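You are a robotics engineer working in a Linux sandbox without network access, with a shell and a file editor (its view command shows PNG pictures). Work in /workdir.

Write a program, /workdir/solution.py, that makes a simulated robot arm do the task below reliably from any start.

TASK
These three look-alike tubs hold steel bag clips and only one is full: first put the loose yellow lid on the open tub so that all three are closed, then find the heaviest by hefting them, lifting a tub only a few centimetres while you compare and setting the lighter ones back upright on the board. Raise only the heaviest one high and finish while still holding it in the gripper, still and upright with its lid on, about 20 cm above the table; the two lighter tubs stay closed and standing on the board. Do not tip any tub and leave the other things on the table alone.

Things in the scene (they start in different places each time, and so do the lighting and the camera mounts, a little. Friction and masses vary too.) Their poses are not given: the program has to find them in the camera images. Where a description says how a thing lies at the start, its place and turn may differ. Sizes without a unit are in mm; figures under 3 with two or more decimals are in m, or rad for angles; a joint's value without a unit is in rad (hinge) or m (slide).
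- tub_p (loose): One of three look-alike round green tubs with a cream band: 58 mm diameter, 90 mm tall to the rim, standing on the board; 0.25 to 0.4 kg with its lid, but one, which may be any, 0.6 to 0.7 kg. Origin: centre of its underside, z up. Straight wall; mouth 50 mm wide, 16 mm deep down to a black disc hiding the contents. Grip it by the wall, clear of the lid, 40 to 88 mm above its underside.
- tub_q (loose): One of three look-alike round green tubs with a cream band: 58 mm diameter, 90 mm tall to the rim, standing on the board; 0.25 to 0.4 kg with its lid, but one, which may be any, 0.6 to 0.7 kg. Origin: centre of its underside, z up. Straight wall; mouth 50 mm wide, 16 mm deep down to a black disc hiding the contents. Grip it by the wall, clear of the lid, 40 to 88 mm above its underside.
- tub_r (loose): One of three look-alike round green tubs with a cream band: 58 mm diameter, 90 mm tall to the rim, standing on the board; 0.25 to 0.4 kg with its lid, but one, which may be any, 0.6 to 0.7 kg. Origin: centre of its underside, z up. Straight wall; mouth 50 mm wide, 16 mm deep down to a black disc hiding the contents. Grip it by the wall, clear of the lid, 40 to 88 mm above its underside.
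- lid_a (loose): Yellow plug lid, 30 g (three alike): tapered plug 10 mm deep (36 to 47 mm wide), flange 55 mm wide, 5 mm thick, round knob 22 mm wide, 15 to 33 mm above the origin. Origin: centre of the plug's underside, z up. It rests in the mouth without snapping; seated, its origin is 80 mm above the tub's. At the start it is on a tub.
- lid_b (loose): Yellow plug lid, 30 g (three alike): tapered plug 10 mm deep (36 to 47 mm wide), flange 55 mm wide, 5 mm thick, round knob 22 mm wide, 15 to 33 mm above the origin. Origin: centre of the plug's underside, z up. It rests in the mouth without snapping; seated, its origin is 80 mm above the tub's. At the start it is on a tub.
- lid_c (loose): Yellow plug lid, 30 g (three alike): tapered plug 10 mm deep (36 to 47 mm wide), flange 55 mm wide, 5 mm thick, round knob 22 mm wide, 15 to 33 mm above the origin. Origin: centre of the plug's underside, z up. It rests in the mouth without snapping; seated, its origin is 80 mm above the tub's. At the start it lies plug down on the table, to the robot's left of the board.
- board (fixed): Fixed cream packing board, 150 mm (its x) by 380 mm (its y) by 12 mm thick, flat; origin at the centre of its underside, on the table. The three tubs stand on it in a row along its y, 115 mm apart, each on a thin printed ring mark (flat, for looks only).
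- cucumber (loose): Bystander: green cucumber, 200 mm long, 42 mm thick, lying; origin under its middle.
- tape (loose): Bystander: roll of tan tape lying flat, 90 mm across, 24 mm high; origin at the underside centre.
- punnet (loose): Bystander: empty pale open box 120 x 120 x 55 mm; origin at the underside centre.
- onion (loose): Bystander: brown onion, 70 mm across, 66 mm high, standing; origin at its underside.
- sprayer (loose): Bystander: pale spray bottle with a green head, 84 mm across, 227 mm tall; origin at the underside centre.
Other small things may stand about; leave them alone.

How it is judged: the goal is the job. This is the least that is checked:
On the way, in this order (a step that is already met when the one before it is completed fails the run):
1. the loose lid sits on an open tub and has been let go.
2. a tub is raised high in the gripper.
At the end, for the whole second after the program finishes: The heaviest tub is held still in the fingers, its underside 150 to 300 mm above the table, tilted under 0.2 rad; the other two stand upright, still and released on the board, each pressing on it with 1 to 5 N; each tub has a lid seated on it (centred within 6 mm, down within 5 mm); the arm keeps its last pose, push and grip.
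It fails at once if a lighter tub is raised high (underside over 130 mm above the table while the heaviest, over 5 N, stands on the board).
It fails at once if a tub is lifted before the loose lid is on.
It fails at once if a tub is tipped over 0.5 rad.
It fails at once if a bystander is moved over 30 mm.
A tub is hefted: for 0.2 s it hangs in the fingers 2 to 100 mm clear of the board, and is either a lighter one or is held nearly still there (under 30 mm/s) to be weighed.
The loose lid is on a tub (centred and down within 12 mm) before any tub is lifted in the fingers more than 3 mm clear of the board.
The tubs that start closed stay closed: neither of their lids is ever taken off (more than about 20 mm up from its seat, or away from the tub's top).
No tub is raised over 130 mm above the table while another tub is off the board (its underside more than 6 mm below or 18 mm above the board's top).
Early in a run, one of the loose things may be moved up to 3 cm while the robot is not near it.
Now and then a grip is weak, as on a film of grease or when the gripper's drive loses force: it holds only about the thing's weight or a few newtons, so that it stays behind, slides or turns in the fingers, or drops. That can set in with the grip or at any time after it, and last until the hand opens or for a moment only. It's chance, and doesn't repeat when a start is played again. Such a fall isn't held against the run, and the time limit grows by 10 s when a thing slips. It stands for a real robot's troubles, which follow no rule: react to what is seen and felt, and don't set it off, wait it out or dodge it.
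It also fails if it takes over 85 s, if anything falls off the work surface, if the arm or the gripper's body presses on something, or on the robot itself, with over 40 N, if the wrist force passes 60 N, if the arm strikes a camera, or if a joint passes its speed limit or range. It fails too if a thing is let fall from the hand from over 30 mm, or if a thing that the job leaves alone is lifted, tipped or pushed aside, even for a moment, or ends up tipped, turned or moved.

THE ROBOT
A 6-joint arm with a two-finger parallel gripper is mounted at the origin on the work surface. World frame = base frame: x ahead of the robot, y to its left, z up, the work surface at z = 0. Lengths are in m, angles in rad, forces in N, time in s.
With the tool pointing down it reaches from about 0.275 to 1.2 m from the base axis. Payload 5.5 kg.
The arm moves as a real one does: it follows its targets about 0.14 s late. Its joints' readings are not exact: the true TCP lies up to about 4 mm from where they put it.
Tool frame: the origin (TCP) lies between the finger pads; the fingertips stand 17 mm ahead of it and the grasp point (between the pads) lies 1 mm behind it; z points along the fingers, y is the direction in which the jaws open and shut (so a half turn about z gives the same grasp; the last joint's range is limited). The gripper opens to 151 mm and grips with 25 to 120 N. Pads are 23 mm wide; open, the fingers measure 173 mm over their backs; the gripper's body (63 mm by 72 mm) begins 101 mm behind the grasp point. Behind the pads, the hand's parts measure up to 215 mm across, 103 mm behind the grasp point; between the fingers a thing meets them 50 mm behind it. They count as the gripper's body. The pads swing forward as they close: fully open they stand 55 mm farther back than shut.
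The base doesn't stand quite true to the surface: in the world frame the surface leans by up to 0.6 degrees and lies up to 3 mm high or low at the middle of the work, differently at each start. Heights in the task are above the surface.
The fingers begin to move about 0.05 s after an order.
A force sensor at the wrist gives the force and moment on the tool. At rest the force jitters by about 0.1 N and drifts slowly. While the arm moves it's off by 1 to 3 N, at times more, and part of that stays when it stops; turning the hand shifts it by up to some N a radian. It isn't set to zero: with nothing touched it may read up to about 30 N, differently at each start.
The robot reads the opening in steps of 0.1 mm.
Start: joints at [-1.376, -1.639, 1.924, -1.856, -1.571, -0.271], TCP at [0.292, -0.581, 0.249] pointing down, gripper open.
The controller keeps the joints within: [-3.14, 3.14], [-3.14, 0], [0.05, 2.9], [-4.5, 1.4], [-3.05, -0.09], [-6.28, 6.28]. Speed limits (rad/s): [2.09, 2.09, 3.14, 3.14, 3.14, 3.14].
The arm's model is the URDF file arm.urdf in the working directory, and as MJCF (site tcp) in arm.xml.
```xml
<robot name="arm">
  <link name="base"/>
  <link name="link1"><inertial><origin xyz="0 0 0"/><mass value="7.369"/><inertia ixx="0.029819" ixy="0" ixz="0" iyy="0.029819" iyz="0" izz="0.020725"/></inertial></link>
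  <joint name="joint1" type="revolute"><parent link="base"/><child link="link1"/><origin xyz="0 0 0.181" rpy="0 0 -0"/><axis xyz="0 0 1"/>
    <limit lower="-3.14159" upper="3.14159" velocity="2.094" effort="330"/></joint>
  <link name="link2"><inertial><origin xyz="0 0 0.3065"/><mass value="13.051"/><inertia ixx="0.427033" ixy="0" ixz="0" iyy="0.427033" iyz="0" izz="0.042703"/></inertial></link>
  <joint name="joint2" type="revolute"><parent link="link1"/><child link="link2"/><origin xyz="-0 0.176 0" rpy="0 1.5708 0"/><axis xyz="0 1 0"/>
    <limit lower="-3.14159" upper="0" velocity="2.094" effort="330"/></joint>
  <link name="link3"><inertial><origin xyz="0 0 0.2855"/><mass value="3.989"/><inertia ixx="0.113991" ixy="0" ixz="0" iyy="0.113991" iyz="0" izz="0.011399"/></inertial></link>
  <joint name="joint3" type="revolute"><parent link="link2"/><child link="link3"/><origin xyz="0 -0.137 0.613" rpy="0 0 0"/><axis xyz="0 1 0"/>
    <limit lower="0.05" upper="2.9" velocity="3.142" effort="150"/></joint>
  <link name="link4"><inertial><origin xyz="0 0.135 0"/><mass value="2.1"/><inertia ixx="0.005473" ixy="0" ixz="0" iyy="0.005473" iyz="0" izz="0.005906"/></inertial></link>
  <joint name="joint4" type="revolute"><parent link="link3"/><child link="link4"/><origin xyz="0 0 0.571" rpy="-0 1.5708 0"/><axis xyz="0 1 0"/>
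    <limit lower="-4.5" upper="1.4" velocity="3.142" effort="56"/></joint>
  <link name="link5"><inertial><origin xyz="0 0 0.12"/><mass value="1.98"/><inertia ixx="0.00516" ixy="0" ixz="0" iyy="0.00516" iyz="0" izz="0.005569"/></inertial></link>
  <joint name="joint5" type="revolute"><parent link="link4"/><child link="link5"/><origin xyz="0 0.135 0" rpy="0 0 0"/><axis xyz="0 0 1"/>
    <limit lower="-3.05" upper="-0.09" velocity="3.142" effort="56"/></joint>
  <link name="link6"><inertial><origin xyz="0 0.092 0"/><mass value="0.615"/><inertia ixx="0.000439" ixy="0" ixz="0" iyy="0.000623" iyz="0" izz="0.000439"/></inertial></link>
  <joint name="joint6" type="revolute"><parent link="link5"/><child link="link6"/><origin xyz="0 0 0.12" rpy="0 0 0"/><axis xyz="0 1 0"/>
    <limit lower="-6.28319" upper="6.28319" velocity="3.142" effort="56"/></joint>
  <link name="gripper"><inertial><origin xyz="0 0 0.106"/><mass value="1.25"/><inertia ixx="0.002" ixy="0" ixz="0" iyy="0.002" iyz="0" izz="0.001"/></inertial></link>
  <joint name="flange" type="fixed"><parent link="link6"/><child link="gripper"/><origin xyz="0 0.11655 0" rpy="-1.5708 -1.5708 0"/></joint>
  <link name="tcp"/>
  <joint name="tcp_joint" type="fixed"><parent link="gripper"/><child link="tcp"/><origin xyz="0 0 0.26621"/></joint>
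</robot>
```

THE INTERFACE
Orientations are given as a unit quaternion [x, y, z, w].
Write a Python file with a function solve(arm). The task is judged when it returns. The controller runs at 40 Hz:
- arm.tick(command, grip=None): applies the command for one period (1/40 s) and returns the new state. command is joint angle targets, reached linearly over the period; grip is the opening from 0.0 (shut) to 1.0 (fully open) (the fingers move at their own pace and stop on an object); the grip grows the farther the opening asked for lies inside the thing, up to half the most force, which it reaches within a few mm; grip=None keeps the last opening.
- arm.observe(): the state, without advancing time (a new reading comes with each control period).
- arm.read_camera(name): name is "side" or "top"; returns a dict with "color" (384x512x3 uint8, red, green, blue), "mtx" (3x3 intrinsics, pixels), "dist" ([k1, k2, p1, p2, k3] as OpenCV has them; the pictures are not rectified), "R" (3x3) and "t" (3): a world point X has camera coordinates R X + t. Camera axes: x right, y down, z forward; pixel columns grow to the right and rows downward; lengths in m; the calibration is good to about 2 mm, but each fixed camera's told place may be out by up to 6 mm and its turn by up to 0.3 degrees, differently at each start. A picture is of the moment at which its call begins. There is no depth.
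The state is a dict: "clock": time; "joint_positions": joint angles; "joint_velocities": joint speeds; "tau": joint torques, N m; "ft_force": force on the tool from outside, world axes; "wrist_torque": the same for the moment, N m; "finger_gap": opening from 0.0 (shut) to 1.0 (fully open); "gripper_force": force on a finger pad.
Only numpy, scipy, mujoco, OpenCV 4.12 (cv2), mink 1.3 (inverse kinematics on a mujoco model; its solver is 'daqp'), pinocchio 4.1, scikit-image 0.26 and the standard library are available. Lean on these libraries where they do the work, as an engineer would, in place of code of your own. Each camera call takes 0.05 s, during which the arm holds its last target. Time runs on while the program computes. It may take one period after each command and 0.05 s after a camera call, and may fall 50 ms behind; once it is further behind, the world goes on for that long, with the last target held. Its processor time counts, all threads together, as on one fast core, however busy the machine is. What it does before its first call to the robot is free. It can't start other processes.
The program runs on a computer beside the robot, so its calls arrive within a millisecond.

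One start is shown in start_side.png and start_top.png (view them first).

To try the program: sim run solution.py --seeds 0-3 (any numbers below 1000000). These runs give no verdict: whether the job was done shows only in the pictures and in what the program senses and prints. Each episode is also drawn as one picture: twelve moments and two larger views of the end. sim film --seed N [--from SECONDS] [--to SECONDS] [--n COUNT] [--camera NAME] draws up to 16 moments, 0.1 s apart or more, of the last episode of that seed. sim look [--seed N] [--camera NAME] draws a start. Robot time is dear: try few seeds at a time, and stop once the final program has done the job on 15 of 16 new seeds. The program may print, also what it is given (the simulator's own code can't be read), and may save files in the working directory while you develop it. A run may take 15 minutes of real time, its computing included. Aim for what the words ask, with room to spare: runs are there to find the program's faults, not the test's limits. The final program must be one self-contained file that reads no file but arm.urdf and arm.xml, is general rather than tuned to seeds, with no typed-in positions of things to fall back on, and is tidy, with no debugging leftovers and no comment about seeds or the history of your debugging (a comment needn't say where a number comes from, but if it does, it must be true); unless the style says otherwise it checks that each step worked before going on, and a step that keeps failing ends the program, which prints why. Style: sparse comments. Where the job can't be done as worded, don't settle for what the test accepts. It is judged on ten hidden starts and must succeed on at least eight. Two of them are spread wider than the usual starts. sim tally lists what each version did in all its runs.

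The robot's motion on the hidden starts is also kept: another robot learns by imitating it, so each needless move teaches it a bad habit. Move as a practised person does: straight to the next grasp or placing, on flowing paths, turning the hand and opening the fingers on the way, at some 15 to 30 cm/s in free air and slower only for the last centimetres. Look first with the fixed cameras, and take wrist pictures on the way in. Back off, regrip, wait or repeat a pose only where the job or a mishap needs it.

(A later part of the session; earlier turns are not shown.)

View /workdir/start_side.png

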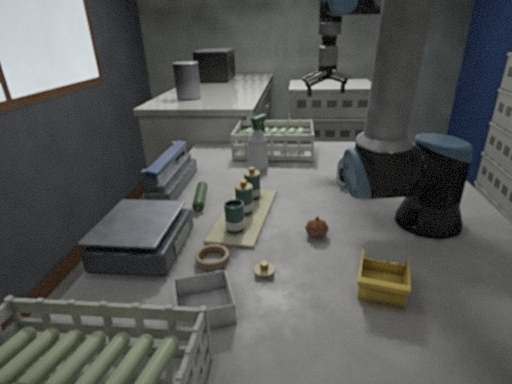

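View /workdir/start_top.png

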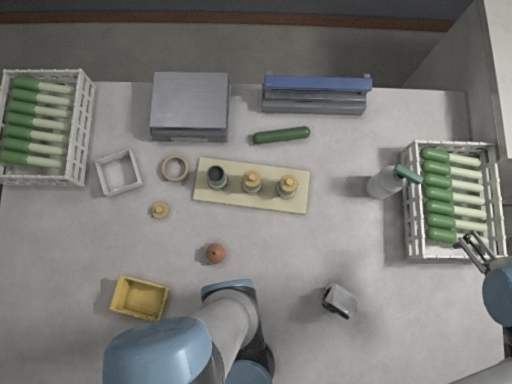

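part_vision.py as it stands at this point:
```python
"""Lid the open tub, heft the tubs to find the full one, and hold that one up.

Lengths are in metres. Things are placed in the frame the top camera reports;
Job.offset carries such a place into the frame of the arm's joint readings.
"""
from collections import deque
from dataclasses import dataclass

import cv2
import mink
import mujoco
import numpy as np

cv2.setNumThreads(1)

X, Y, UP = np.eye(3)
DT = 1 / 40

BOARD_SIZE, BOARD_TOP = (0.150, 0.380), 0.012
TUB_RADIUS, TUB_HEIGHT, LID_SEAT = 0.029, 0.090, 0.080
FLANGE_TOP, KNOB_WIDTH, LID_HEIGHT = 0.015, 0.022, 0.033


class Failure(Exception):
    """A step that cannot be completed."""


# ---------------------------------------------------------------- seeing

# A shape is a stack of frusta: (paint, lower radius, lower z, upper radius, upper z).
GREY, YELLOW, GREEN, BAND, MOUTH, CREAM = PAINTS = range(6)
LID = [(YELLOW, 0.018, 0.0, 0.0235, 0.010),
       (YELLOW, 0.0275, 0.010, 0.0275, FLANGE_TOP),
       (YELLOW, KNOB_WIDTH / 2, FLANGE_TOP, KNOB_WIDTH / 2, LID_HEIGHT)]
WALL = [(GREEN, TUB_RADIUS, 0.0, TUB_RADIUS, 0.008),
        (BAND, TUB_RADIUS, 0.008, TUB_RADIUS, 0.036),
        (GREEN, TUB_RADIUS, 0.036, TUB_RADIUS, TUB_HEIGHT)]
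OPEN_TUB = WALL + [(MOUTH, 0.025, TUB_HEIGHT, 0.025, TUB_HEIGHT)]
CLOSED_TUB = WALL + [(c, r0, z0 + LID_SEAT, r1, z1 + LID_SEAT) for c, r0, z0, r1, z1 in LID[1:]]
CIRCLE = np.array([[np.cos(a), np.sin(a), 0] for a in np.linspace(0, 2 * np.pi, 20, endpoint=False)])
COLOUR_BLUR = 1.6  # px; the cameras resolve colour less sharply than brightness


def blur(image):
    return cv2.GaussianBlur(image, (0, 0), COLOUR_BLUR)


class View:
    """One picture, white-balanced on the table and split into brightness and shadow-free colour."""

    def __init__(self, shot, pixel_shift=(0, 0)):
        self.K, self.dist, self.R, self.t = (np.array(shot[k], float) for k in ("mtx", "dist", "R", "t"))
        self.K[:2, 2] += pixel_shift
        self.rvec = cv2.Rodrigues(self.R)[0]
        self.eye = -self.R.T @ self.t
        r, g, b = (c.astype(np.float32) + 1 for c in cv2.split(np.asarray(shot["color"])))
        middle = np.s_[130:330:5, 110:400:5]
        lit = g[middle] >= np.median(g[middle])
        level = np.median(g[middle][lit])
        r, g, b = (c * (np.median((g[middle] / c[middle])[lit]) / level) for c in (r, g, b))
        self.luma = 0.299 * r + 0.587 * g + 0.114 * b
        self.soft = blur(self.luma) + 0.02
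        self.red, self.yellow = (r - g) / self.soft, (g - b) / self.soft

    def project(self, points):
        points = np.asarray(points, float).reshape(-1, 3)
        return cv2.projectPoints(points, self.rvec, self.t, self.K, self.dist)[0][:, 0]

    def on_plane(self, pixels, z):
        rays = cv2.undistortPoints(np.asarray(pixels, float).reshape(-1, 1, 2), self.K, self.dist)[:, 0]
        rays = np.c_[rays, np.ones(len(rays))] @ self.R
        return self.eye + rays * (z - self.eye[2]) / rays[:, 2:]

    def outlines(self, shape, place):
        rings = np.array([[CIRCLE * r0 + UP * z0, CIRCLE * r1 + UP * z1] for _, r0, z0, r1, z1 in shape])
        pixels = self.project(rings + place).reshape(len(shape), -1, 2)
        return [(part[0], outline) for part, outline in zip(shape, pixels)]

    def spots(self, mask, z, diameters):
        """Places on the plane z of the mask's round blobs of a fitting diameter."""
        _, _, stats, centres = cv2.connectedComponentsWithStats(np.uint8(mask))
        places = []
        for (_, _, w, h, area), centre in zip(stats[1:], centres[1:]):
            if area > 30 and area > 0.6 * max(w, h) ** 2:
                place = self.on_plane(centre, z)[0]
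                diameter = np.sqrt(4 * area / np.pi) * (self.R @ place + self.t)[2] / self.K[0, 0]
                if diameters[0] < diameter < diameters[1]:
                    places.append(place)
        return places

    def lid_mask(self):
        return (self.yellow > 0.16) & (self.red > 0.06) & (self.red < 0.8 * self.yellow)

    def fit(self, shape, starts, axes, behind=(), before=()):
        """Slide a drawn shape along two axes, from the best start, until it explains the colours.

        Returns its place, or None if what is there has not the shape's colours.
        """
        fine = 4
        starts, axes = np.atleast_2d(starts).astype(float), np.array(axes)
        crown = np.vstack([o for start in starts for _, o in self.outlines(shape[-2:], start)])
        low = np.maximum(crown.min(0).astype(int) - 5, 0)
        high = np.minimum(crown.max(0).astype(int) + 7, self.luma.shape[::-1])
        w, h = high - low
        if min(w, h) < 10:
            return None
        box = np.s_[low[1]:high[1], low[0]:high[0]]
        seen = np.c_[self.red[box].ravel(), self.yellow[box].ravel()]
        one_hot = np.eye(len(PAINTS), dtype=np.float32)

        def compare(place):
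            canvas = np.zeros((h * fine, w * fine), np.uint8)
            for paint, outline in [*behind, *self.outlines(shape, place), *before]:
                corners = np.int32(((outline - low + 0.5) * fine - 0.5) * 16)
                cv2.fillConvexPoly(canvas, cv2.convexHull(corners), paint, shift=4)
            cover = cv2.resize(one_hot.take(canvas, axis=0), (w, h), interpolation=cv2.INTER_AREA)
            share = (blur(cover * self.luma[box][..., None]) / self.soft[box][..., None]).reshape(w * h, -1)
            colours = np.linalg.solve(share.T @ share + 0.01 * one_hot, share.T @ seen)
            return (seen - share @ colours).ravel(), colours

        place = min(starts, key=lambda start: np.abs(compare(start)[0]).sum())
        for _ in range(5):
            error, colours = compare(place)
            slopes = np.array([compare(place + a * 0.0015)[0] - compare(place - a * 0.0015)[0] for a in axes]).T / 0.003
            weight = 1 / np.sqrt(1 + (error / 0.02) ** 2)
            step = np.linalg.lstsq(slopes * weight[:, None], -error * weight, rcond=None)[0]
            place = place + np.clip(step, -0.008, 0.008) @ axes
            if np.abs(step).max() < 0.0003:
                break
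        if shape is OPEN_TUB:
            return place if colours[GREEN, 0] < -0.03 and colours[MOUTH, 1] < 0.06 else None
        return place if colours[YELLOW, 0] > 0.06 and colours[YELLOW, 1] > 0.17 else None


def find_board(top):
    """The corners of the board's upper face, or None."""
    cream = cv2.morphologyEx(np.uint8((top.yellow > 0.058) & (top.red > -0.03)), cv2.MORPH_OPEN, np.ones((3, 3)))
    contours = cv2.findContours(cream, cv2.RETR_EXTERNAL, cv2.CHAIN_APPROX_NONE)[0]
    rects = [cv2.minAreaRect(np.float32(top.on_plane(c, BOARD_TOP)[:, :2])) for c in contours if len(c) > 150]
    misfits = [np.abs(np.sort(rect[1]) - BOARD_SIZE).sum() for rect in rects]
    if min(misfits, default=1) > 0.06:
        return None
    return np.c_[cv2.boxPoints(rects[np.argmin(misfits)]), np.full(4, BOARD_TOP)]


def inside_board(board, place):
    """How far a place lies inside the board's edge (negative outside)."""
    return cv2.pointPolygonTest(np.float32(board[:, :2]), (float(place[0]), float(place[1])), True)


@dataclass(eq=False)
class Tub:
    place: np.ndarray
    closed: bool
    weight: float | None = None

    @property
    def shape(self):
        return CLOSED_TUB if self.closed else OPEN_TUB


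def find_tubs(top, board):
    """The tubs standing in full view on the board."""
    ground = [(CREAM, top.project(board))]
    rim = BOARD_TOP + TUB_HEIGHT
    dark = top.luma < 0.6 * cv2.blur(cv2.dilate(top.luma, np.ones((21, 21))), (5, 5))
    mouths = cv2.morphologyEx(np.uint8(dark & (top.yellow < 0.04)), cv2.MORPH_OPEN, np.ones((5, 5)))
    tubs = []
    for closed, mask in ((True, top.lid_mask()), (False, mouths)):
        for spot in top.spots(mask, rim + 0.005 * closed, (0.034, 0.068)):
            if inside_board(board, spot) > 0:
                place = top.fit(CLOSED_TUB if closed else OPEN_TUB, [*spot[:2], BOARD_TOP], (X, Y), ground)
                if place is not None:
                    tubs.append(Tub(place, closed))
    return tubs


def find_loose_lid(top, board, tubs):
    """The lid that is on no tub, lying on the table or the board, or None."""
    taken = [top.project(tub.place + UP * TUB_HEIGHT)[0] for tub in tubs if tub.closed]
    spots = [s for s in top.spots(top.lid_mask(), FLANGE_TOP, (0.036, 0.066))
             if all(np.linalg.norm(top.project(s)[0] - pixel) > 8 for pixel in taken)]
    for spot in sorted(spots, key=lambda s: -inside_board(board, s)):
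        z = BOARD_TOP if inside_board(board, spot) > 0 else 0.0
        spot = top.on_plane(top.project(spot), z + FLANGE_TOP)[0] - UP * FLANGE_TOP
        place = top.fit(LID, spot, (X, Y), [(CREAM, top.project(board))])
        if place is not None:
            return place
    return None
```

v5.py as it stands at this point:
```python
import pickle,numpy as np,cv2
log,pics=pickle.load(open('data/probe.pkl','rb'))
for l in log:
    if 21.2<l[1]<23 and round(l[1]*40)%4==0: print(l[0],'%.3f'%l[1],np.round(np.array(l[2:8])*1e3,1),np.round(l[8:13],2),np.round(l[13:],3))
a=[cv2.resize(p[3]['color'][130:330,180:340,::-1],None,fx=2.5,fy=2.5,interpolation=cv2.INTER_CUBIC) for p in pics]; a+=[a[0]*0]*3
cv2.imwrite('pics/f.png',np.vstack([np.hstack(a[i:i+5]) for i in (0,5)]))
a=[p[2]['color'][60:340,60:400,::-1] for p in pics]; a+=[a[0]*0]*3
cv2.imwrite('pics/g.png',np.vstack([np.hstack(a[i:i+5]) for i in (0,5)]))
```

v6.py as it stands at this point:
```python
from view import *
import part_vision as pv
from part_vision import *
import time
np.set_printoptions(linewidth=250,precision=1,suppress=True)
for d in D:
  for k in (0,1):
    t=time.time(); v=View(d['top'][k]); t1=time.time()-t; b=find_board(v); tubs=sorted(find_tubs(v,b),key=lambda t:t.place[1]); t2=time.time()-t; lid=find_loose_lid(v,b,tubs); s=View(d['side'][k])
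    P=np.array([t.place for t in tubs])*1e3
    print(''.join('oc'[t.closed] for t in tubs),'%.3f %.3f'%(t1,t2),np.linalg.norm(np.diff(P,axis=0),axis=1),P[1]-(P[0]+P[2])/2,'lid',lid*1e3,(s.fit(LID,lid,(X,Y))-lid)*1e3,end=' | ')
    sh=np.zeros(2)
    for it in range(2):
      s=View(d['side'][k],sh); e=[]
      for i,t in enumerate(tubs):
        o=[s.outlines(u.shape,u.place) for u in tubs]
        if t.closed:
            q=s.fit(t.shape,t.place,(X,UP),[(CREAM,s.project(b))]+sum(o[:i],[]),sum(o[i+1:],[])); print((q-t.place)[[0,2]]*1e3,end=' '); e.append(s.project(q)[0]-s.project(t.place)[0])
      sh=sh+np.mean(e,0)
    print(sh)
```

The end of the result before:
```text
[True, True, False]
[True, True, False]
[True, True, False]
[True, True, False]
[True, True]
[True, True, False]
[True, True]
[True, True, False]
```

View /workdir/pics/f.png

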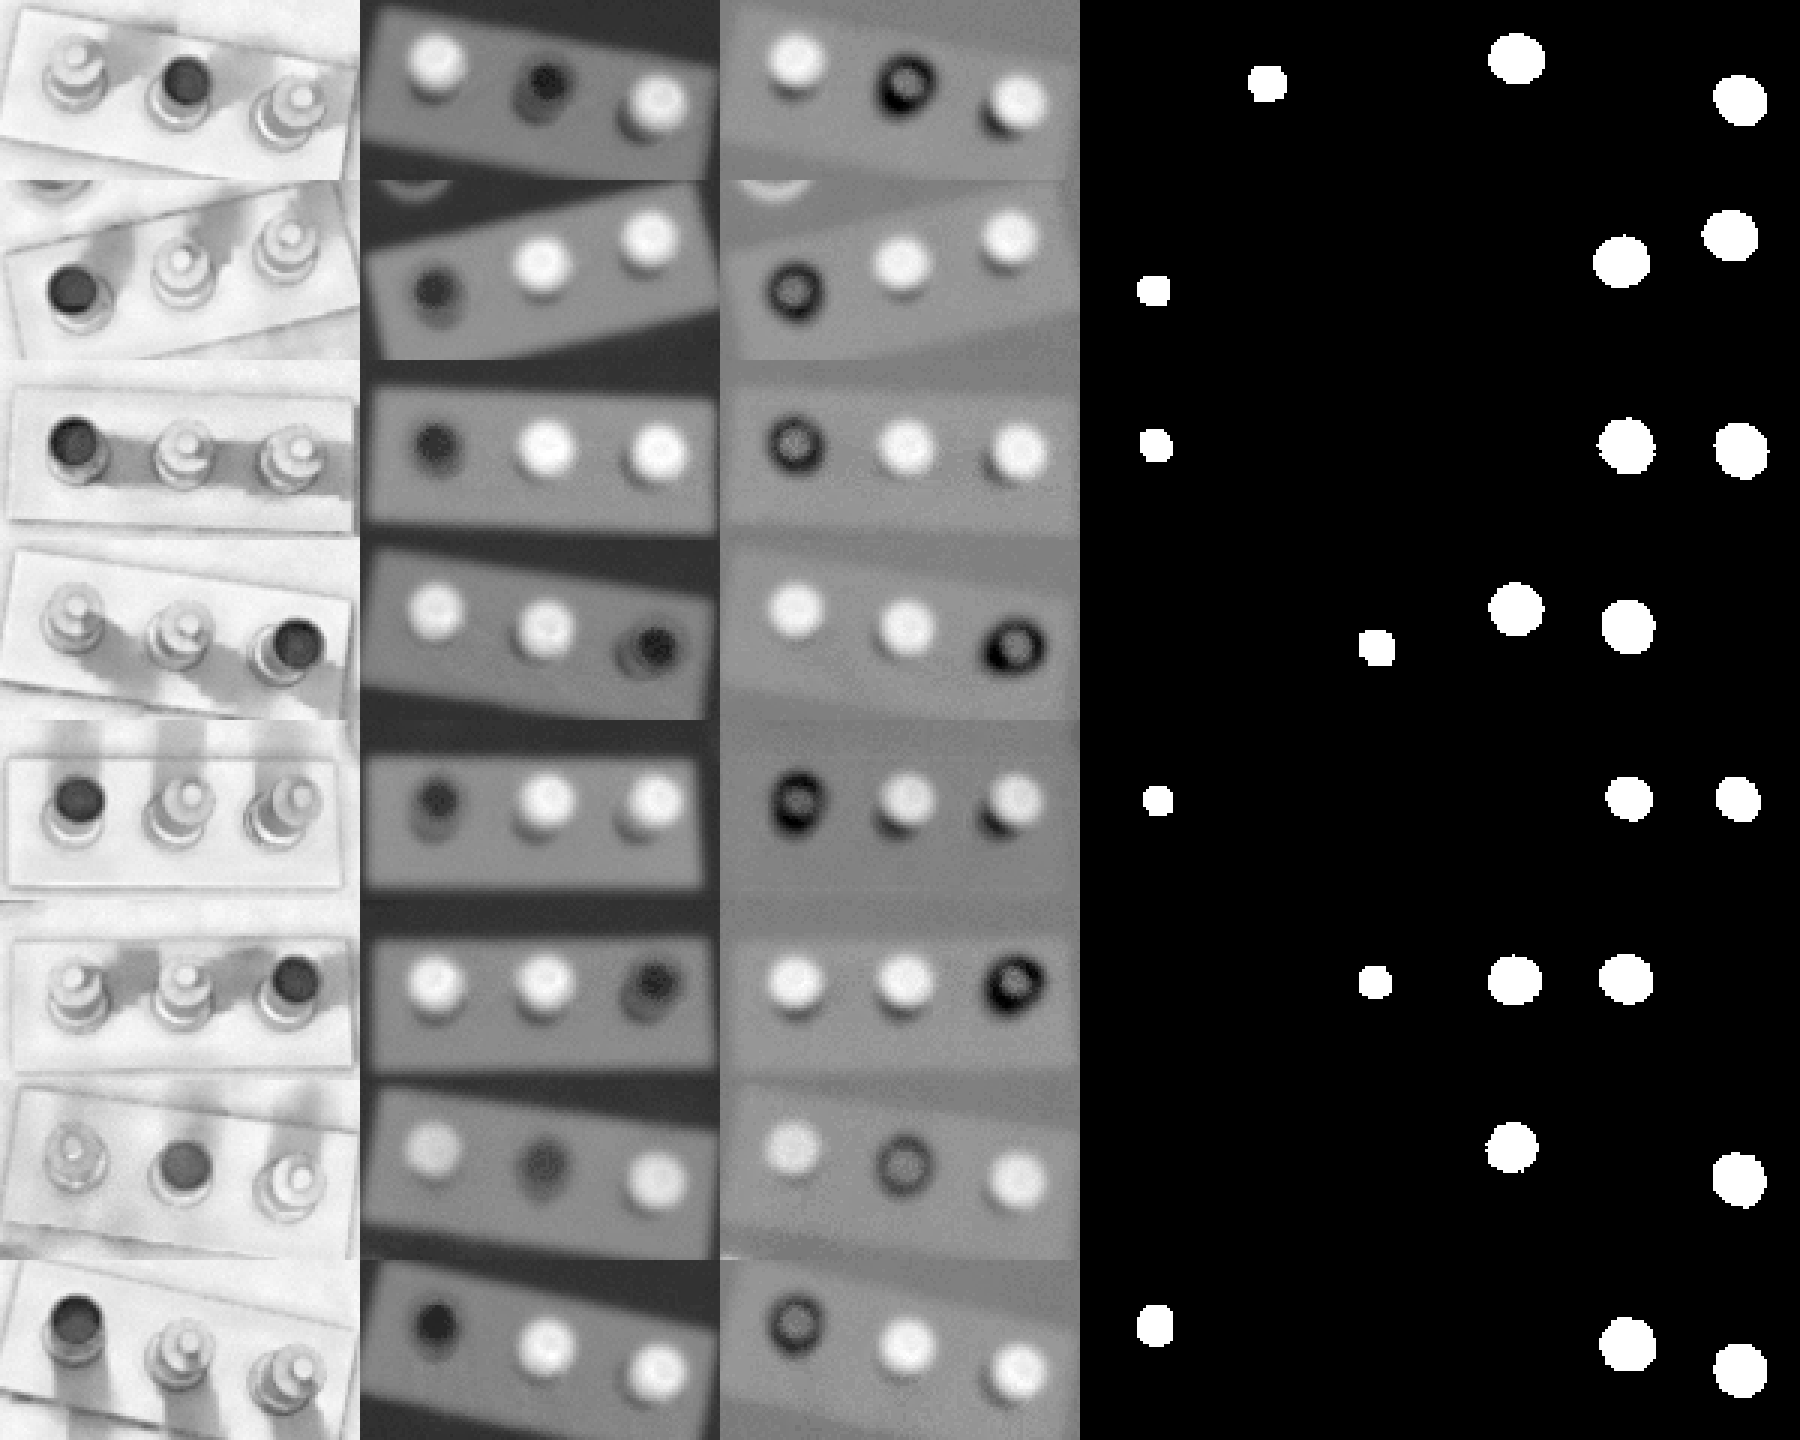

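```bash
cd /workdir; python - <<'E'
s=open('part_vision.py').read()
a=s.index("def find_tubs"); b=s.index("def find_loose_lid")
s=s[:a]+'''def find_tubs(top, board):
    """The tubs standing in view on the board: a closed one shows a yellow disc, an open one a green ring."""
    ground = [(CREAM, top.project(board))]
    rim = BOARD_TOP + TUB_HEIGHT
    radius = round(0.024 * top.K[0, 0] / (top.eye[2] - rim))
    ring = cv2.circle(np.zeros((2 * radius + 3,) * 2, np.float32), (radius + 1,) * 2, radius, 1.0, 2)
    greenness = cv2.filter2D(-top.red, -1, ring / ring.sum())
    rows, columns = np.nonzero((greenness > 0.02) & (greenness == cv2.dilate(greenness, np.ones((21, 21)))))
    rings = top.on_plane(np.c_[columns, rows], rim) if len(rows) else []
    tubs = []
    for shape, spots in ((CLOSED_TUB, top.lid_spots(rim + 0.005)), (OPEN_TUB, rings)):
        for spot in spots:
            if inside_board(board, spot) > 0:
                place = top.fit(shape, [*spot[:2], BOARD_TOP], (X, Y), ground)
                if place is not None:
                    tubs.append(Tub(place, shape is CLOSED_TUB))
    return tubs


'''+s[b:]
a=s.index("    def spots"); b=s.index("    def fit")
s=s[:a]+'''    def lid_spots(self, z):
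        """Places on the plane z of the round blobs that have a lid's colour and size."""
        mask = (self.yellow > 0.16) & (self.red > 0.045) & (self.red < 0.8 * self.yellow)
        _, _, stats, centres = cv2.connectedComponentsWithStats(np.uint8(mask))
        places = []
        for (_, _, w, h, area), centre in zip(stats[1:], centres[1:]):
            if area > 30 and area > 0.55 * max(w, h) ** 2:
                place = self.on_plane(centre, z)[0]
                diameter = np.sqrt(4 * area / np.pi) * (self.R @ place + self.t)[2] / self.K[0, 0]
                if 0.034 < diameter < 0.072:
                    places.append(place)
        return places

'''+s[b:]
s=s.replace("top.spots(top.lid_mask(), FLANGE_TOP, (0.036, 0.066))","top.lid_spots(FLANGE_TOP)").replace("colours[YELLOW, 0] > 0.06","colours[YELLOW, 0] > 0.05").replace("colours[MOUTH, 1] < 0.06","colours[MOUTH, 1] < 0.07")
open('part_vision.py','w').write(s)
E
sed -i 's/for k in (0,1)/for k in (0,)/' v6.py; python v6.py
cat > v8.py <<'E'
import pickle
from part_vision import *
np.set_printoptions(linewidth=250,precision=1,suppress=True)
log,pics=pickle.load(open('data/probe.pkl','rb'))
for t,p,a,b in pics:
    top=View(a); s=View(b)
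    if t<4: B=find_board(top)
    print(round(t,1),p*1e3,[(u.closed,u.place[:2]*1e3) for u in find_tubs(top,B)])
    if t<23:
        z=0 if t<22 else p[2]-.038
        q=s.fit(LID,[.408,.39,z],(X,Y)); print('   ',None if q is None else q*1e3)
E
python v8.py
```

```text
coc 0.011 0.049 [115.6 115.4] [ 1.1 -0.1  0. ] lid [414.7 402.1  -0. ] [-6.9 -3.   0. ] | [-4.4 -7. ] [-7.  -3.5] [ 1.3 -1.8] [-2.1  0.9] [1.7 1.5]
cco 0.003 0.043 [114.8 114.8] [0.1 0.  0. ] lid [591.3 331.5  -0. ] [ 2.5 -2.2  0. ] | [2.2 0.1] [3.7 1.9] [-0.3 -0.7] [0.8 1.2] [-1.  -0.4]
cco 0.003 0.038 [115.1 115.5] [ 0.1 -0.2  0. ] lid [595.2 341.1  -0. ] [-1.4  3.6  0. ] | [ 2.2 -8. ] [ 0.9 -6. ] [ 0.9 -2.2] [-0.3 -0.5] [-0.6  2.1]
occ 0.003 0.037 [115.5 114.9] [0.  0.3 0. ] lid [467.4 313.5  -0. ] [-0.4  6.6  0. ] | [-0.4 -0.5] [-1.2 -0.5] [ 0.2 -0. ] [-0.5 -0.1] [0.3 0.2]
cco 0.003 0.050 [115.3 114.6] [-0.7  0.3  0. ] lid [567.7 336.3  -0. ] [2.5 6.  0. ] | [ 5.8 -3.5] [ 6.5 -1.8] [ 0.  -1.5] [ 0.7 -0. ] [-1.6  0.7]
occ 0.004 0.043 [114.  114.6] [-0.  -0.3  0. ] lid [539.8 312.7  -0. ] [0.1 0.1 0. ] | [ 1.4 -3.5] [ 0.8 -2. ] [ 0.5 -0.8] [-0.2  0. ] [-0.3  0.8]
coc 0.002 0.033 [114.8 115.4] [ 0.9 -0.4  0. ] lid [503.7 225.   -0. ] [ 1.6 -0.7  0. ] | [-0.6  1.6] [-1.2  1.7] [-0.1  0.3] [-0.2  0.3] [ 0.3 -0.5]
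cco 0.004 0.042 [115.  114.8] [-0.1  0.1  0. ] lid [621.4 321.1  -0. ] [ 5.4 -3.3  0. ] | [ 6.7 -1. ] [4.2 0.2] [ 1.4 -0.7] [-0.4  0.4] [-1.6  0.1]
3.5 [419.8 259.1 250. ] [(True, array([584.9, -33.8])), (True, array([ 534.9, -259.1])), (False, array([ 560.8, -146.3]))]
    [407.6 398.5   0. ]
16.5 [415.  397.1 100.1] [(True, array([584.8, -33.3])), (True, array([ 535.2, -259.1])), (False, array([ 560.8, -146.1]))]
    [410.2 382.    0. ]
17.4 [414.5 401.8  48. ] [(True, array([584.8, -33.4])), (True, array([ 535. , -259.4])), (False, array([ 561.1, -146.5]))]
    [410.8 382.    0. ]
19.9 [414.7 401.9  34. ] [(True, array([585. , -33.4])), (True, array([ 535.1, -259.3])), (False, array([ 561. , -146.7]))]
    [411.3 382.4   0. ]
21.2 [415.  402.1  38.3] [(True, array([585. , -33.5])), (True, array([ 535. , -259.3])), (False, array([ 561.1, -146.6]))]
    None
22.4 [415.1 402.1 165.9] [(True, array([584.8, -33.4])), (True, array([ 534.9, -259.1])), (False, array([ 560.9, -146.1]))]
    [411.  378.6 127.9]
23.9 [479.3 123.3 170. ] [(True, array([584.5, -33.6])), (True, array([ 534.8, -259.1])), (False, array([ 561.3, -146.3]))]
25.6 [ 558.9 -143.3  170. ] [(False, array([561. , -66.9]))]
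26.1 [ 559.7 -146.3  148.9] [(True, array([589.5, -24.4])), (False, array([551.2, -70.3]))]
```

```bash
cd /workdir; sed -i 's/return place if colours\[GREEN, 0\] < -0.03 and/return place if colours[GREEN, 0] < -0.03 and colours[GREEN, 1] > -0.02 and/' part_vision.py
cat > part_motion.py <<'E'


# ---------------------------------------------------------------- moving

MAX_OPENING = 0.151
CRUISE, ACCELERATION = 0.28, 0.7
CREEP = 0.010  # contacts are stiff and the arm lags, so they are met slowly
CONTACT_FORCE = 3.0


def fingertip_reach(opening):
    """How far the fingertips stand ahead of the TCP; they swing on 80 mm links."""
    return 0.017 - 0.080 + np.sqrt(0.080 ** 2 - (opening / 2) ** 2)


def ease(u):
    u = np.clip(u, 0, 1)
    return u * u * (3 - 2 * u)


def jaw_axis(yaw):
    return np.array([np.cos(yaw), np.sin(yaw), 0])


def at_height(point, z):
    return np.array([point[0], point[1], z])


def rounded_path(points, bend):
    """Evenly spaced points, and their arc lengths, along a polyline with rounded corners."""
    corners = [points[0]]
    for point in points[1:]:
        if np.linalg.norm(point - corners[-1]) > 1e-4:
            corners.append(point)
    u = np.linspace(0, 1, 60)[:, None]
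    pieces = [corners[0]]
    for i in range(1, len(corners) - 1):
        ends = []
        for j in (i - 1, i + 1):
            leg = corners[j] - corners[i]
            share = 1.0 if j in (0, len(corners) - 1) else 0.5
            ends.append(corners[i] + leg * min(share, bend / np.linalg.norm(leg)))
        pieces.append((1 - u) ** 2 * ends[0] + 2 * u * (1 - u) * corners[i] + u ** 2 * ends[1])
    line = np.vstack([*pieces, corners[-1]])
    length = np.r_[0, np.cumsum(np.linalg.norm(np.diff(line, axis=0), axis=1) + 1e-9)]
    arc = np.linspace(0, length[-1], max(12, int(length[-1] / 0.001)))
    return np.column_stack([np.interp(arc, length, c) for c in line.T]), arc


def timetable(path, arc, limit):
    """When each point of the path is passed, from rest to rest within the speed limits."""
    ds = arc[1]
    curvature = np.linalg.norm(np.diff(path, 2, axis=0), axis=1) / ds ** 2
    v2 = np.minimum(limit ** 2, np.r_[0, 1.5 * ACCELERATION / (curvature + 1e-6), 0])
    gain = 2 * ACCELERATION * arc
    v2 = np.minimum.accumulate(v2 - gain) + gain
    v2 = np.minimum.accumulate((v2 + gain)[::-1])[::-1] - gain
    v = np.sqrt(np.maximum(v2, 0))
    return np.r_[0, np.cumsum(2 * ds / (v[1:] + v[:-1]))]


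class Hand:
    """The downward-pointing gripper; yaw is the heading of the line along which the jaws move."""

    def __init__(self, arm):
        self.arm = arm
        self.model = mujoco.MjModel.from_xml_path("arm.xml")
        self.plan, self.actual = mink.Configuration(self.model), mink.Configuration(self.model)
        self.task = mink.FrameTask("tcp", "site", position_cost=1.0, orientation_cost=1.0)
        self.limits = [mink.ConfigurationLimit(self.model)]
        self.forces = deque(maxlen=16)
        self.sense(arm.observe())
        self.plan.update(self.state["joint_positions"])
        self.target, self.opening = self.tcp, self.gap
        jaws = -self.actual.data.site("tcp").xmat.reshape(3, 3)[:, 1]
        self.yaw = np.arctan2(jaws[1], jaws[0])

    def sense(self, state):
        self.state = state
        self.actual.update(state["joint_positions"])
        self.tcp = self.actual.data.site("tcp").xpos.copy()
        self.gap = state["finger_gap"] * MAX_OPENING
        self.forces.append(state["ft_force"][2])

    def reach(self, configuration, point, yaw, iterations):
        jaws = -jaw_axis(yaw)
        rotation = mink.SO3.from_matrix(np.column_stack([np.cross(jaws, -UP), jaws, -UP]))
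        self.task.set_target(mink.SE3.from_rotation_and_translation(rotation, point))
        for _ in range(iterations):
            step = mink.solve_ik(configuration, [self.task], 1.0, "daqp", damping=1e-6, limits=self.limits)
            configuration.integrate_inplace(step, 1.0)

    def tick(self):
        self.reach(self.plan, self.target, self.yaw, 2)
        self.sense(self.arm.tick(self.plan.q, self.opening / MAX_OPENING))

    def hold(self, seconds):
        for _ in range(round(seconds / DT)):
            self.tick()

    def picture(self, camera):
        """A camera's reading; self.tcp is then where the hand was when it was taken."""
        self.sense(self.arm.observe())
        return self.arm.read_camera(camera)

    def lift_force(self, samples):
        return np.mean(list(self.forces)[-samples:])

    def glide(self, points, yaw=None, speed=CRUISE, bend=0.05, feel=None, look=None, stop=None):
        """Follow a rounded path through the points. Returns "arrived", "touched" or "stopped".

        feel: creep over this last stretch, and halt on meeting something from above.
        look: (distance left, distance left, function); the function is called at the first
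            distance and returns a shift of the goal, which is taken up by the second.
        stop: a function that halts the move by returning True.
        """
        path, arc = rounded_path([self.target, *points], bend)
        limit = np.full(len(arc), speed)
        if feel is not None:
            limit = np.minimum(limit, CREEP + np.maximum(arc[-1] - arc - feel, 0) / 0.22)
        times = timetable(path, arc, limit)
        first_yaw, turn = self.yaw, 0.0 if yaw is None else yaw - self.yaw
        stretch = max(1.0, 1.5 * abs(turn) / times[-1])
        look_at, shifted_at, looker = look or (-1, -1, None)
        shift, shift_from, t = np.zeros(3), 0.0, 0.0
        while t < times[-1]:
            t += DT / stretch
            looking = looker and arc[-1] - np.interp(t, times, arc) <= look_at
            # The target is held during a picture, so it leads before it and catches up after it.
            s = np.interp(t + DT * bool(looking), times, arc)
            blend = ease((s - shift_from) / max(arc[-1] - shifted_at - shift_from, 0.005))
            self.target = np.array([np.interp(s, arc, c) for c in path.T]) + shift * blend
            self.yaw = first_yaw + turn * ease(s / (0.8 * arc[-1]))
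            self.tick()
            if feel is not None and arc[-1] - s < feel + 0.025 and self.touching():
                return "touched"
            if stop and stop():
                return "stopped"
            if looking:
                shift, shift_from, looker = looker(), s, None
                t = min(t + 2 * DT, times[-1] - 1e-6)
        for _ in range(6 if feel else 0):
            self.tick()
            if self.touching():
                return "touched"
        return "arrived"

    def touching(self):
        """On a rise of the upward force, take the push off at once."""
        if self.forces[-1] - min(list(self.forces)[-7:-1], default=np.inf) < CONTACT_FORCE:
            return False
        self.target = at_height(self.target, self.tcp[2] + 0.0005)
        return True

    def close(self, opening):
        """Close until the fingers stop. Returns the wrist's vertical force just before they met anything."""
        self.opening = opening
        free, gaps = [self.forces[-1]], []
        while len(gaps) < 6 or (abs(gaps[-3] - gaps[-1]) > 0.0003 and len(gaps) < 60):
            self.tick()
            gaps.append(self.gap)
            if self.state["gripper_force"] < 0.1:
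                free.append(self.forces[-1])
        return np.median(free[-5:])

    def open(self, opening, enough):
        """Open the fingers, returning as soon as they are far enough apart to move on."""
        self.opening = opening
        for _ in range(80):
            if self.gap >= enough:
                return
            self.tick()
        raise Failure("the fingers do not open")

    def hides(self, eye, places, point=None):
        """For each place, whether the arm (now, or with its TCP at the point) hides it from the eye."""
        pose = self.actual
        if point is not None:
            pose = mink.Configuration(self.model, self.plan.q)
            for via in np.linspace(self.target, point, 6)[1:]:
                self.reach(pose, via, self.yaw, 2)
        data = pose.data
        elbow = 2 * data.body("link2").xipos - data.body("link2").xpos
        joints = [data.xpos[2], elbow, *data.xpos[3:], data.site("tcp").xpos]
        body = np.vstack([np.linspace(a, b, 12) for a, b in zip(joints, joints[1:])]) - eye
        rays = [(place - eye) / np.linalg.norm(place - eye) for place in places]
        return [np.linalg.norm(np.cross(body, ray), axis=1).min() < 0.09 for ray in rays]
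E
cat > part_job.py <<'E'


# ---------------------------------------------------------------- the job

KNOB_OPEN, KNOB_SHUT = 0.044, 0.016
TUB_OPEN, TUB_SHUT = 0.084, 0.0552  # firm on the wall, yet never narrow enough to pinch the lid's flange
KNOB_GRIP = FLANGE_TOP + 0.002 + fingertip_reach(KNOB_WIDTH)  # TCP above the lid's origin
TUB_GRIP = 0.066  # TCP above the tub's underside
KNOB_TOPS = BOARD_TOP + LID_SEAT + LID_HEIGHT
SAFE_HEIGHT = 0.27  # TCP height that clears the sprayer
HEFT_HEIGHT, FINAL_HEIGHT = 0.025, 0.200
FULL_WEIGHT, CLEAR_LEAD = 0.5 * 9.81, 1.0  # N
TRIES = 4


def apart(a, b):
    return np.linalg.norm((a - b)[:2])


def around(place):
    """Starts for finding, with the side camera, a thing that may have been moved a few centimetres."""
    return [place + [x, y, 0] for x in np.linspace(-0.03, 0.03, 5) for y in (-0.02, 0, 0.02)]


def under(place, depth):
    return [place - UP * d for d in np.arange(0, depth + 0.001, 0.008)]


class Job:
    def __init__(self, arm):
        self.hand = Hand(arm)
        self.home = self.hand.target
        self.offset = np.zeros(3)
        self.board, self.tubs, self.lid = None, [], None
        self.lid_shift = np.zeros(2)

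    def run(self):
        if not any(self.survey(first=True) for _ in range(TRIES)):
            raise Failure("cannot make out the board, its three tubs and the loose lid")
        for _ in range(TRIES):
            while any(not tub.closed for tub in self.tubs):
                self.close_tub(next(tub for tub in self.tubs if not tub.closed))
            if self.raise_heaviest():
                return
            self.survey_again(self.hand.tcp)
        raise Failure("the tubs keep dropping from the fingers")

    # Looking

    def survey(self, first=False):
        """Find everything from above, and line the side camera up with it. Returns whether all was found."""
        top = View(self.hand.picture("top"))
        if first:
            self.board, self.top_eye = find_board(top), top.eye
            if self.board is None:
                return False
            across = min(np.diff(self.board[:3], axis=0), key=np.linalg.norm)
            self.board_yaw = np.arctan(across[1] / across[0])
        tubs = sorted(find_tubs(top, self.board), key=lambda tub: tub.place[1])
        lid = find_loose_lid(top, self.board, tubs)
        all_closed = all(tub.closed for tub in tubs)
        if len(tubs) != 3 or (first if all_closed else lid is None):
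            return False
        self.tubs = self.tubs or tubs
        for tub, seen in zip(self.tubs, tubs):
            tub.place, tub.closed = seen.place, seen.closed
        self.lid = lid
        shot = self.hand.picture("side")
        if first:
            self.line_up_tubs(shot)
        if lid is not None:
            self.line_up_lid(shot, first)
        return True

    def line_up_tubs(self, shot):
        """Give each tub the pixel shift that makes the side camera agree with the top one there."""
        closed = [tub for tub in self.tubs if tub.closed]
        for _ in range(2):
            for tub in closed:
                self.line_up_tub(shot, tub, self.fit_tub(shot, tub, tub.place, (X, UP)))
        for tub in self.tubs:
            if not tub.closed:
                tub.shift = np.mean([other.shift for other in closed], axis=0)

    def line_up_tub(self, shot, tub, seen):
        if seen is not None:
            side = View(shot)
            tub.shift = tub.shift + side.project(seen)[0] - side.project(tub.place)[0]

    def line_up_lid(self, shot, first):
        side = View(shot)
        seen = self.fit_side(side, LID, self.lid, (X, Y))
        self.lid_shift = np.zeros(2)
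        if seen is not None and apart(seen, self.lid) < 0.025:
            self.lid_shift = side.project(seen)[0] - side.project(self.lid)[0]
            if first:
                # The cameras err independently; along y the side camera is the coarser.
                self.offset = np.clip((seen - self.lid) * [0.5, 0.2, 0], -0.005, 0.005)

    def fit_side(self, side, shape, starts, axes, skip=None):
        """Fit a shape in a side view, with the board and the other tubs drawn around it."""
        distance = apart(np.atleast_2d(starts).mean(0), side.eye)
        behind, before = [(CREAM, side.project(self.board))], []
        for tub in self.tubs:
            if tub is not skip:
                nearer = apart(tub.place, side.eye) < distance - TUB_RADIUS
                (before if nearer else behind).extend(side.outlines(tub.shape, tub.place))
        return side.fit(shape, starts, axes, behind, before)

    def fit_tub(self, shot, tub, starts, axes):
        return self.fit_side(View(shot, tub.shift), CLOSED_TUB, starts, axes, skip=tub)

    def refresh_tubs(self):
        """Update from above the tubs that the arm does not hide."""
        top = View(self.hand.picture("top"))
        hidden = self.hand.hides(top.eye, [tub.place + UP * TUB_HEIGHT for tub in self.tubs])
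        for seen in find_tubs(top, self.board):
            for tub, unseen in zip(self.tubs, hidden):
                if not unseen and seen.closed == tub.closed and apart(seen.place, tub.place) < 0.05:
                    tub.place = seen.place

    def refresh_lid(self):
        """Update the loose lid from the side. Returns whether it lies about where it was."""
        side = View(self.hand.picture("side"), self.lid_shift)
        seen = self.fit_side(side, LID, around(self.lid), (X, Y))
        if seen is None or apart(seen, self.lid) > 0.05:
            return False
        if apart(seen, self.lid) > 0.002:
            self.lid = seen
        return True

    def refresh_tub(self, tub):
        seen = self.fit_tub(self.hand.picture("side"), tub, around(tub.place), (X, Y))
        if seen is not None and apart(seen, tub.place) < 0.05:
            moved = np.abs(seen - tub.place) > [0.003, 0.007, 1]
            if moved.any():
                tub.place = seen

    def survey_again(self, spot):
        """After a mishap, take the arm out of the top camera's way and find everything anew."""
        hand = self.hand
        hand.opening = max(hand.opening, KNOB_OPEN)
        wanted = [tub.place + UP * TUB_HEIGHT for tub in self.tubs]
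        wanted += [at_height(spot, 0) + 0.04 * d for d in (X, -X, Y, -Y)]
        stands = [np.array([r * np.cos(a), r * np.sin(a), SAFE_HEIGHT])
                  for r in (0.38, 0.55) for a in np.linspace(-1.0, 1.2, 9)]
        stands.sort(key=lambda stand: apart(stand, hand.tcp))
        nearest = next((s for s in stands if not any(hand.hides(self.top_eye, wanted, s))), self.home)
        for stand in (nearest, self.home):
            hand.glide([at_height(hand.target, SAFE_HEIGHT), *self.round_base(stand), stand], bend=0.1)
            hand.hold(0.15)
            if self.survey():
                return
        raise Failure("cannot find three upright tubs and their lids any more")

    # Planning

    def round_base(self, goal):
        """A via point, if one is needed to keep a level move at arm's length from the base."""
        middle = (self.hand.target + goal) / 2
        radius = np.linalg.norm(middle[:2])
        return [at_height(middle * 0.42 / radius, SAFE_HEIGHT)] if radius < 0.36 else []

    def free_yaw(self, place, span, skip=None):
        """The yaw nearest the board's at which fingers spread over +-span keep clear of the tubs."""
        def clearance(yaw):
            fingers = place + np.linspace(-span, span, 9)[:, None] * jaw_axis(yaw)
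            return min(min(apart(f, tub.place) for f in fingers for tub in self.tubs if tub is not skip), 0.055)
        return max((self.board_yaw + a for a in sorted(np.linspace(-1.5, 1.5, 13), key=abs)), key=clearance)

    def way_to(self, goal, height):
        """Via points that lead over the tubs at a height, and over the sprayer if starting from above it."""
        start = self.hand.target
        if apart(start, goal) < 0.012:
            return [at_height(goal, min(start[2], height))] if start[2] > height else []
        if start[2] < height + 0.05:
            return [at_height(start, max(start[2], height)), at_height(goal, height)]
        return [*(self.round_base(goal) or [at_height((start + goal) / 2, SAFE_HEIGHT)]), at_height(goal, height)]

    # The lid

    def close_tub(self, tub):
        for _ in range(TRIES):
            if self.pick_lid() and self.put_lid_on(tub):
                return
            if self.find_lid_again(tub):
                return
        raise Failure("the lid could not be put on the open tub")

    def pick_lid(self):
        hand = self.hand
        hand.opening = KNOB_OPEN
        lid, doubt = self.lid, 0.008
        flange = lid + self.offset + UP * (FLANGE_TOP + fingertip_reach(KNOB_OPEN))
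        low = apart(hand.target, flange) < 0.06 and hand.target[2] < KNOB_TOPS
        way = [at_height(flange, hand.target[2])] if low else self.way_to(flange, KNOB_TOPS + 0.045)

        def look():
            self.refresh_lid()
            return self.lid - lid

        result = hand.glide([*way, flange + UP * 0.03, flange - UP * doubt], yaw=self.free_yaw(lid, 0.055),
                            bend=0.1, feel=2 * doubt, look=None if low else (0.10, 0.035, look))
        if result != "touched":
            print("the fingertips did not meet the lid")
            return False
        lid_z = hand.tcp[2] - fingertip_reach(KNOB_OPEN) - FLANGE_TOP
        hand.target = at_height(hand.target, lid_z + KNOB_GRIP)
        hand.close(KNOB_SHUT)
        if not self.holds_knob():
            print(f"missed the knob (fingers {hand.gap * 1000:.0f} mm apart)")
            return False
        self.offset[2] = lid_z - self.lid[2]
        return True

    def holds_knob(self):
        return abs(self.hand.gap - KNOB_WIDTH) < 0.003

    def put_lid_on(self, tub):
        hand = self.hand
        self.refresh_tubs()
        place = tub.place
        seat = place + self.offset + UP * (LID_SEAT + KNOB_GRIP)
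        height = KNOB_TOPS + 0.02 + KNOB_GRIP + self.offset[2]
        room = min(apart(hand.target, other.place) for other in self.tubs) - 0.06

        def look():
            self.refresh_tubs()
            return tub.place - place

        far = apart(hand.target, seat) > 0.28
        way = [hand.target + UP * 0.02, at_height(hand.target, height), at_height(seat, height), seat + UP * 0.02]
        if hand.glide(way, bend=np.clip(room, 0.02, 0.12), look=(0.24, 0.03, look) if far else None,
                      stop=lambda: not self.holds_knob()) == "stopped":
            print("the lid slipped out of the fingers")
            return False

        hand.hold(0.1)
        shot = hand.picture("side")
        expected = hand.tcp - self.offset - UP * KNOB_GRIP
        seen = self.fit_side(View(shot, tub.shift), LID, under(expected + UP * 0.008, 0.02), (X, UP))
        doubt = 0.008
        if seen is not None and abs(seen[0] - expected[0]) < 0.015:
            self.offset += expected - seen
            doubt = 0.005
        seat = tub.place + self.offset + UP * (LID_SEAT + KNOB_GRIP)
        if not self.press_lid_in(seat, doubt):
            return False

        self.offset = hand.tcp - tub.place - UP * (LID_SEAT + KNOB_GRIP)
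        hand.open(TUB_OPEN, 0.055)
        return self.check_closed(tub)

    def press_lid_in(self, seat, doubt):
        """Lower the plug into the mouth; if it lands on the rim, try to either side along the row."""
        hand = self.hand
        for aside in (0.0, 0.007, -0.007):
            goal = seat + aside * jaw_axis(self.board_yaw + np.pi / 2)
            way = [hand.target + UP * 0.003 * bool(aside), goal + UP * 0.013, goal - UP * 0.01]
            result = hand.glide(way, bend=0.004, feel=0.01 + doubt, stop=lambda: not self.holds_knob())
            if result != "touched":
                print("the lid slipped, or met no tub")
                return False
            if hand.tcp[2] < seat[2] + doubt + 0.001:
                return True
            print("the lid landed on the rim")
        raise Failure("the lid does not go into the tub's mouth")

    def check_closed(self, tub):
        shot = self.hand.picture("side")
        seen = self.fit_tub(shot, tub, tub.place, (X, UP))
        tub.closed = seen is not None and bool(np.abs(seen - tub.place).max() < 0.006)
        if tub.closed:
            self.line_up_tub(shot, tub, seen)
            print("the lid is on")
        return tub.closed

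    def find_lid_again(self, tub):
        """Find a lid that was missed or lost. Returns True if it has come to rest seated on the tub."""
        hand = self.hand
        hand.open(max(hand.opening, KNOB_OPEN), KNOB_OPEN - 0.004)
        if apart(hand.tcp, tub.place) < 0.02:
            hand.hold(0.3)
            if self.check_closed(tub):
                return True
        if apart(hand.tcp, self.lid) < 0.06:
            hand.glide([at_height(hand.target, max(hand.target[2], self.lid[2] + 0.075))])
            hand.hold(0.15)
            if self.refresh_lid():
                return False
        mouth = tub.place
        self.survey_again(hand.tcp)
        if tub.closed and not self.check_closed(tub):
            print("the lid lies askew on the tub")
            self.lid, self.lid_shift, tub.place = tub.place + UP * (LID_SEAT + 0.004), tub.shift, mouth
        return tub.closed

    # The tubs

    def heaviest(self):
        """The full tub, once the weights so far single it out."""
        weighed = sorted((tub for tub in self.tubs if tub.weight is not None), key=lambda tub: -tub.weight)
        if len(weighed) < 2 or weighed[0].weight - weighed[1].weight < CLEAR_LEAD:
            return None
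        return weighed[0] if weighed[0].weight > FULL_WEIGHT > weighed[1].weight else None

    def raise_heaviest(self):
        """Heft tubs until the heaviest is known and held high. Returns False if a tub was dropped."""
        mishaps = 0
        while mishaps < 2 * TRIES:
            tub = self.heaviest()
            if tub is None:
                if all(other.weight is not None for other in self.tubs):
                    print("the weights do not single out a full tub")
                    mishaps += TRIES
                    for other in self.tubs:
                        other.weight = None
                    continue
                tub = min((other for other in self.tubs if other.weight is None),
                          key=lambda other: apart(other.place, self.hand.tcp))
            if not self.grip_tub(tub):
                return False
            weight = self.lift(tub, HEFT_HEIGHT, 0.15)
            if weight is not None:
                tub.weight = weight
                print(f"tub {self.tubs.index(tub) + 1} weighs {weight:.2f} N")
                if tub is self.heaviest():
                    weight = self.lift(tub, FINAL_HEIGHT - BOARD_TOP, 0.22)
                    if weight is not None:
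                        print("holding the heaviest tub up")
                        return True
            mishaps += weight is None
            if not self.set_down(tub):
                return False
        raise Failure("the tubs could not be hefted and compared")

    def grip_point(self, tub):
        return tub.place + self.offset + UP * TUB_GRIP

    def grip_tub(self, tub):
        hand = self.hand
        hand.open(TUB_OPEN, 0.070)
        place, grip = tub.place, self.grip_point(tub)
        yaw = self.free_yaw(place, 0.075, skip=tub)
        height = KNOB_TOPS + 0.012 + fingertip_reach(TUB_OPEN) + self.offset[2]
        way = self.way_to(grip, height)

        def look():
            self.refresh_tub(tub)
            return tub.place - place

        if hand.glide([*way, grip], yaw=yaw, bend=0.055, look=(0.105, 0.035, look) if way else None,
                      stop=lambda: hand.state["gripper_force"] > 2 and hand.touching()) == "stopped":
            print("the fingers ran into something")
            return False
        self.tare = hand.close(TUB_SHUT)
        self.gripped_at = hand.target
        if hand.gap < TUB_SHUT + 0.0005:
            print("the fingers closed on no tub")
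            return False
        tub.place = at_height(hand.target - self.offset, BOARD_TOP)
        return True

    def lift(self, tub, height, speed):
        """Lift the gripped tub and hold it still. Returns its weight, or None if it slipped."""
        hand = self.hand
        if hand.glide([self.gripped_at + UP * height], speed=speed,
                      stop=lambda: hand.gap < TUB_SHUT + 0.0005) == "arrived":
            hand.hold(0.45)
        weight = self.tare - hand.lift_force(8)
        self.sag = self.measure_sag(tub)
        if self.sag is not None and self.sag < 0.005 and weight > 1.5:
            return weight
        print("the tub slipped in the fingers")
        return None

    def measure_sag(self, tub):
        """How far the tub has slid down in the fingers, or None if it is not seen there."""
        shot = self.hand.picture("side")
        expected = tub.place + UP * (self.hand.tcp[2] - self.gripped_at[2])
        seen = self.fit_tub(shot, tub, under(expected, min(expected[2] - BOARD_TOP, 0.04)), (X, UP))
        return None if seen is None else expected[2] - seen[2]

    def set_down(self, tub):
        """Lower the tub until the board takes its weight, and let go. Returns False if it is out of the hand."""
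        hand = self.hand
        if hand.gap < TUB_SHUT + 0.0005:
            hand.open(TUB_OPEN, 0.070)
            return False
        sag = 0.035 if self.sag is None else max(self.sag, 0) + 0.003
        if hand.glide([self.gripped_at - UP * 0.002], speed=0.22, feel=sag + 0.002) != "touched":
            print("the board was not felt")
        hand.open(TUB_OPEN, 0.070)
        return True


def solve(arm):
    try:
        Job(arm).run()
    except Failure as failure:
        print(f"Stopped: {failure}")
E
python - <<'E'
s=open('part_vision.py').read()
s=s.replace("from dataclasses import dataclass\n","from dataclasses import dataclass, field\n").replace("    weight: float | None = None\n","    weight: float | None = None\n    shift: np.ndarray = field(default_factory=lambda: np.zeros(2))  # px, side camera\n")
open('part_vision.py','w').write(s)
E
cat part_vision.py part_motion.py part_job.py > solution.py; rm part_*.py
cat > wrap.txt <<'E'


import pickle as _pk, builtins as _b, hashlib as _h
_solve=solve
class _Rec:
    def __init__(s,a): s.a=a; s.log=[]; s.pics=[]; s.msg=[]; s.t=0
    def observe(s): r=s.a.observe(); s.t=r['clock']; return r
    def tick(s,q,g=None):
        r=s.a.tick(q,g); s.t=r['clock']; s.log.append((np.array(q),g,r)); return r
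    def read_camera(s,n):
        r=s.a.read_camera(n); s.pics.append((s.t,n,r)); return r
_R=None
def print(*a): _b.print('%.2f'%_R.t,*a); _R.msg.append((_R.t,a))
def _trace(cls,name,show):
    f=getattr(cls,name)
    def g(self,*a,**k):
        r=f(self,*a,**k); m=show(self,a,r)
        if m is not None: print('   .',name,m)
        return r
    setattr(cls,name,g)
_mm=lambda v: None if v is None else np.round(np.array(v)*1e3,1).tolist()
_trace(Job,'survey',lambda s,a,r:(r,[('oc'[t.closed],_mm(t.place[:2])) for t in s.tubs],_mm(s.lid),'off',_mm(s.offset)))
_trace(Job,'fit_side',lambda s,a,r:('lid' if a[1] is LID else 'tub',None if r is None else _mm(r-(np.atleast_2d(a[2])[7] if len(np.atleast_2d(a[2]))==15 else np.atleast_2d(a[2])[0]))) if len(_R.log) else None)
_trace(Job,'pick_lid',lambda s,a,r:(r,_mm(s.offset),_mm(s.hand.gap)))
_trace(Job,'press_lid_in',lambda s,a,r:(r,'seat err',_mm(s.hand.tcp-a[0]),_mm(s.offset)))
_trace(Job,'set_down',lambda s,a,r:(r,_mm(s.hand.tcp[2]-s.gripped_at[2])))
def solve(arm):
    global _R
    _R=_Rec(arm)
    try: _solve(_R)
    finally:
        n=_h.md5(np.asarray(_R.pics[0][2]['t']).tobytes()).hexdigest()[:6]
        _pk.dump((_R.log,_R.pics,_R.msg),open(f'/workdir/data/run_{n}.pkl','wb')); _b.print('log',n)
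E
cat > go.sh <<'E'
cat solution.py ${2:-/dev/null} wrap.txt > dev.py; sim run dev.py --seeds $1
E
sh go.sh 0-1
```

```text
seed 0: ran (15.35 s)
  peaks (forces smoothed over 0.04 s; joint_speed as a share of its limit): {'wrist_N': 11.72, 'joint_speed': 0.39}
  printed:
    0.05    . survey (True, [('c', [534.9, -259.3]), ('o', [560.9, -146.7]), ('c', [584.8, -33.8])], [414.7, 402.1, -0.0], 'off', [-3.5, -0.6, 0.0])
    4.08    . fit_side ('lid', [2.2, -17.7, 0.0])
    5.72 missed the knob (fingers 18 mm apart)
    5.72    . pick_lid (False, [-3.5, -0.6, 0.0], 17.6)
    6.58    . fit_side ('lid', [0.5, 0.4, 0.0])
    8.20 missed the knob (fingers 18 mm apart)
    8.20    . pick_lid (False, [-3.5, -0.6, 0.0], 17.6)
    9.05    . fit_side ('lid', [0.6, 0.4, 0.0])
    10.68 missed the knob (fingers 18 mm apart)
    10.68    . pick_lid (False, [-3.5, -0.6, 0.0], 17.6)
    11.53    . fit_side ('lid', [0.6, 0.7, 0.0])
    13.15 missed the knob (fingers 18 mm apart)
    13.15    . pick_lid (False, [-3.5, -0.6, 0.0], 17.6)
    14.00    . fit_side ('lid', [0.7, 0.8, 0.0])
    14.00 Stopped: the lid could not be put on the open tub
    log 4037e1
seed 1: ran (18.05 s)
  peaks (forces smoothed over 0.04 s; joint_speed as a share of its limit): {'wrist_N': 7.78, 'joint_speed': 0.3}
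  printed:
    0.05    . survey (True, [('c', [509.2, -85.2]), ('c', [486.6, 27.3]), ('o', [463.7, 139.8])], [591.3, 331.5, -0.0], 'off', [1.3, -0.4, 0.0])
    3.98    . fit_side ('lid', [24.2, -11.1, 0.0])
    6.28 missed the knob (fingers 18 mm apart)
    6.28    . pick_lid (False, [1.3, -0.4, 0.0], 17.6)
    7.17    . fit_side ('lid', [-4.1, -0.1, 0.0])
    9.45 missed the knob (fingers 18 mm apart)
    9.45    . pick_lid (False, [1.3, -0.4, 0.0], 17.6)
    10.35    . fit_side ('lid', [-3.7, -0.7, 0.0])
    12.62 missed the knob (fingers 18 mm apart)
    12.62    . pick_lid (False, [1.3, -0.4, 0.0], 17.6)
    13.53    . fit_side ('lid', [-4.2, -0.7, 0.0])
    15.80 missed the knob (fingers 18 mm apart)
    15.80    . pick_lid (False, [1.3, -0.4, 0.0], 17.6)
    16.70    . fit_side ('lid', [-3.6, -1.2, 0.0])
    16.70 Stopped: the lid could not be put on the open tub
    log 5899ee
seed 0 drawn, picture: /workdir/pics/film_12_0.png
seed 1 drawn, picture: /workdir/pics/film_12_1.png
2 run
```

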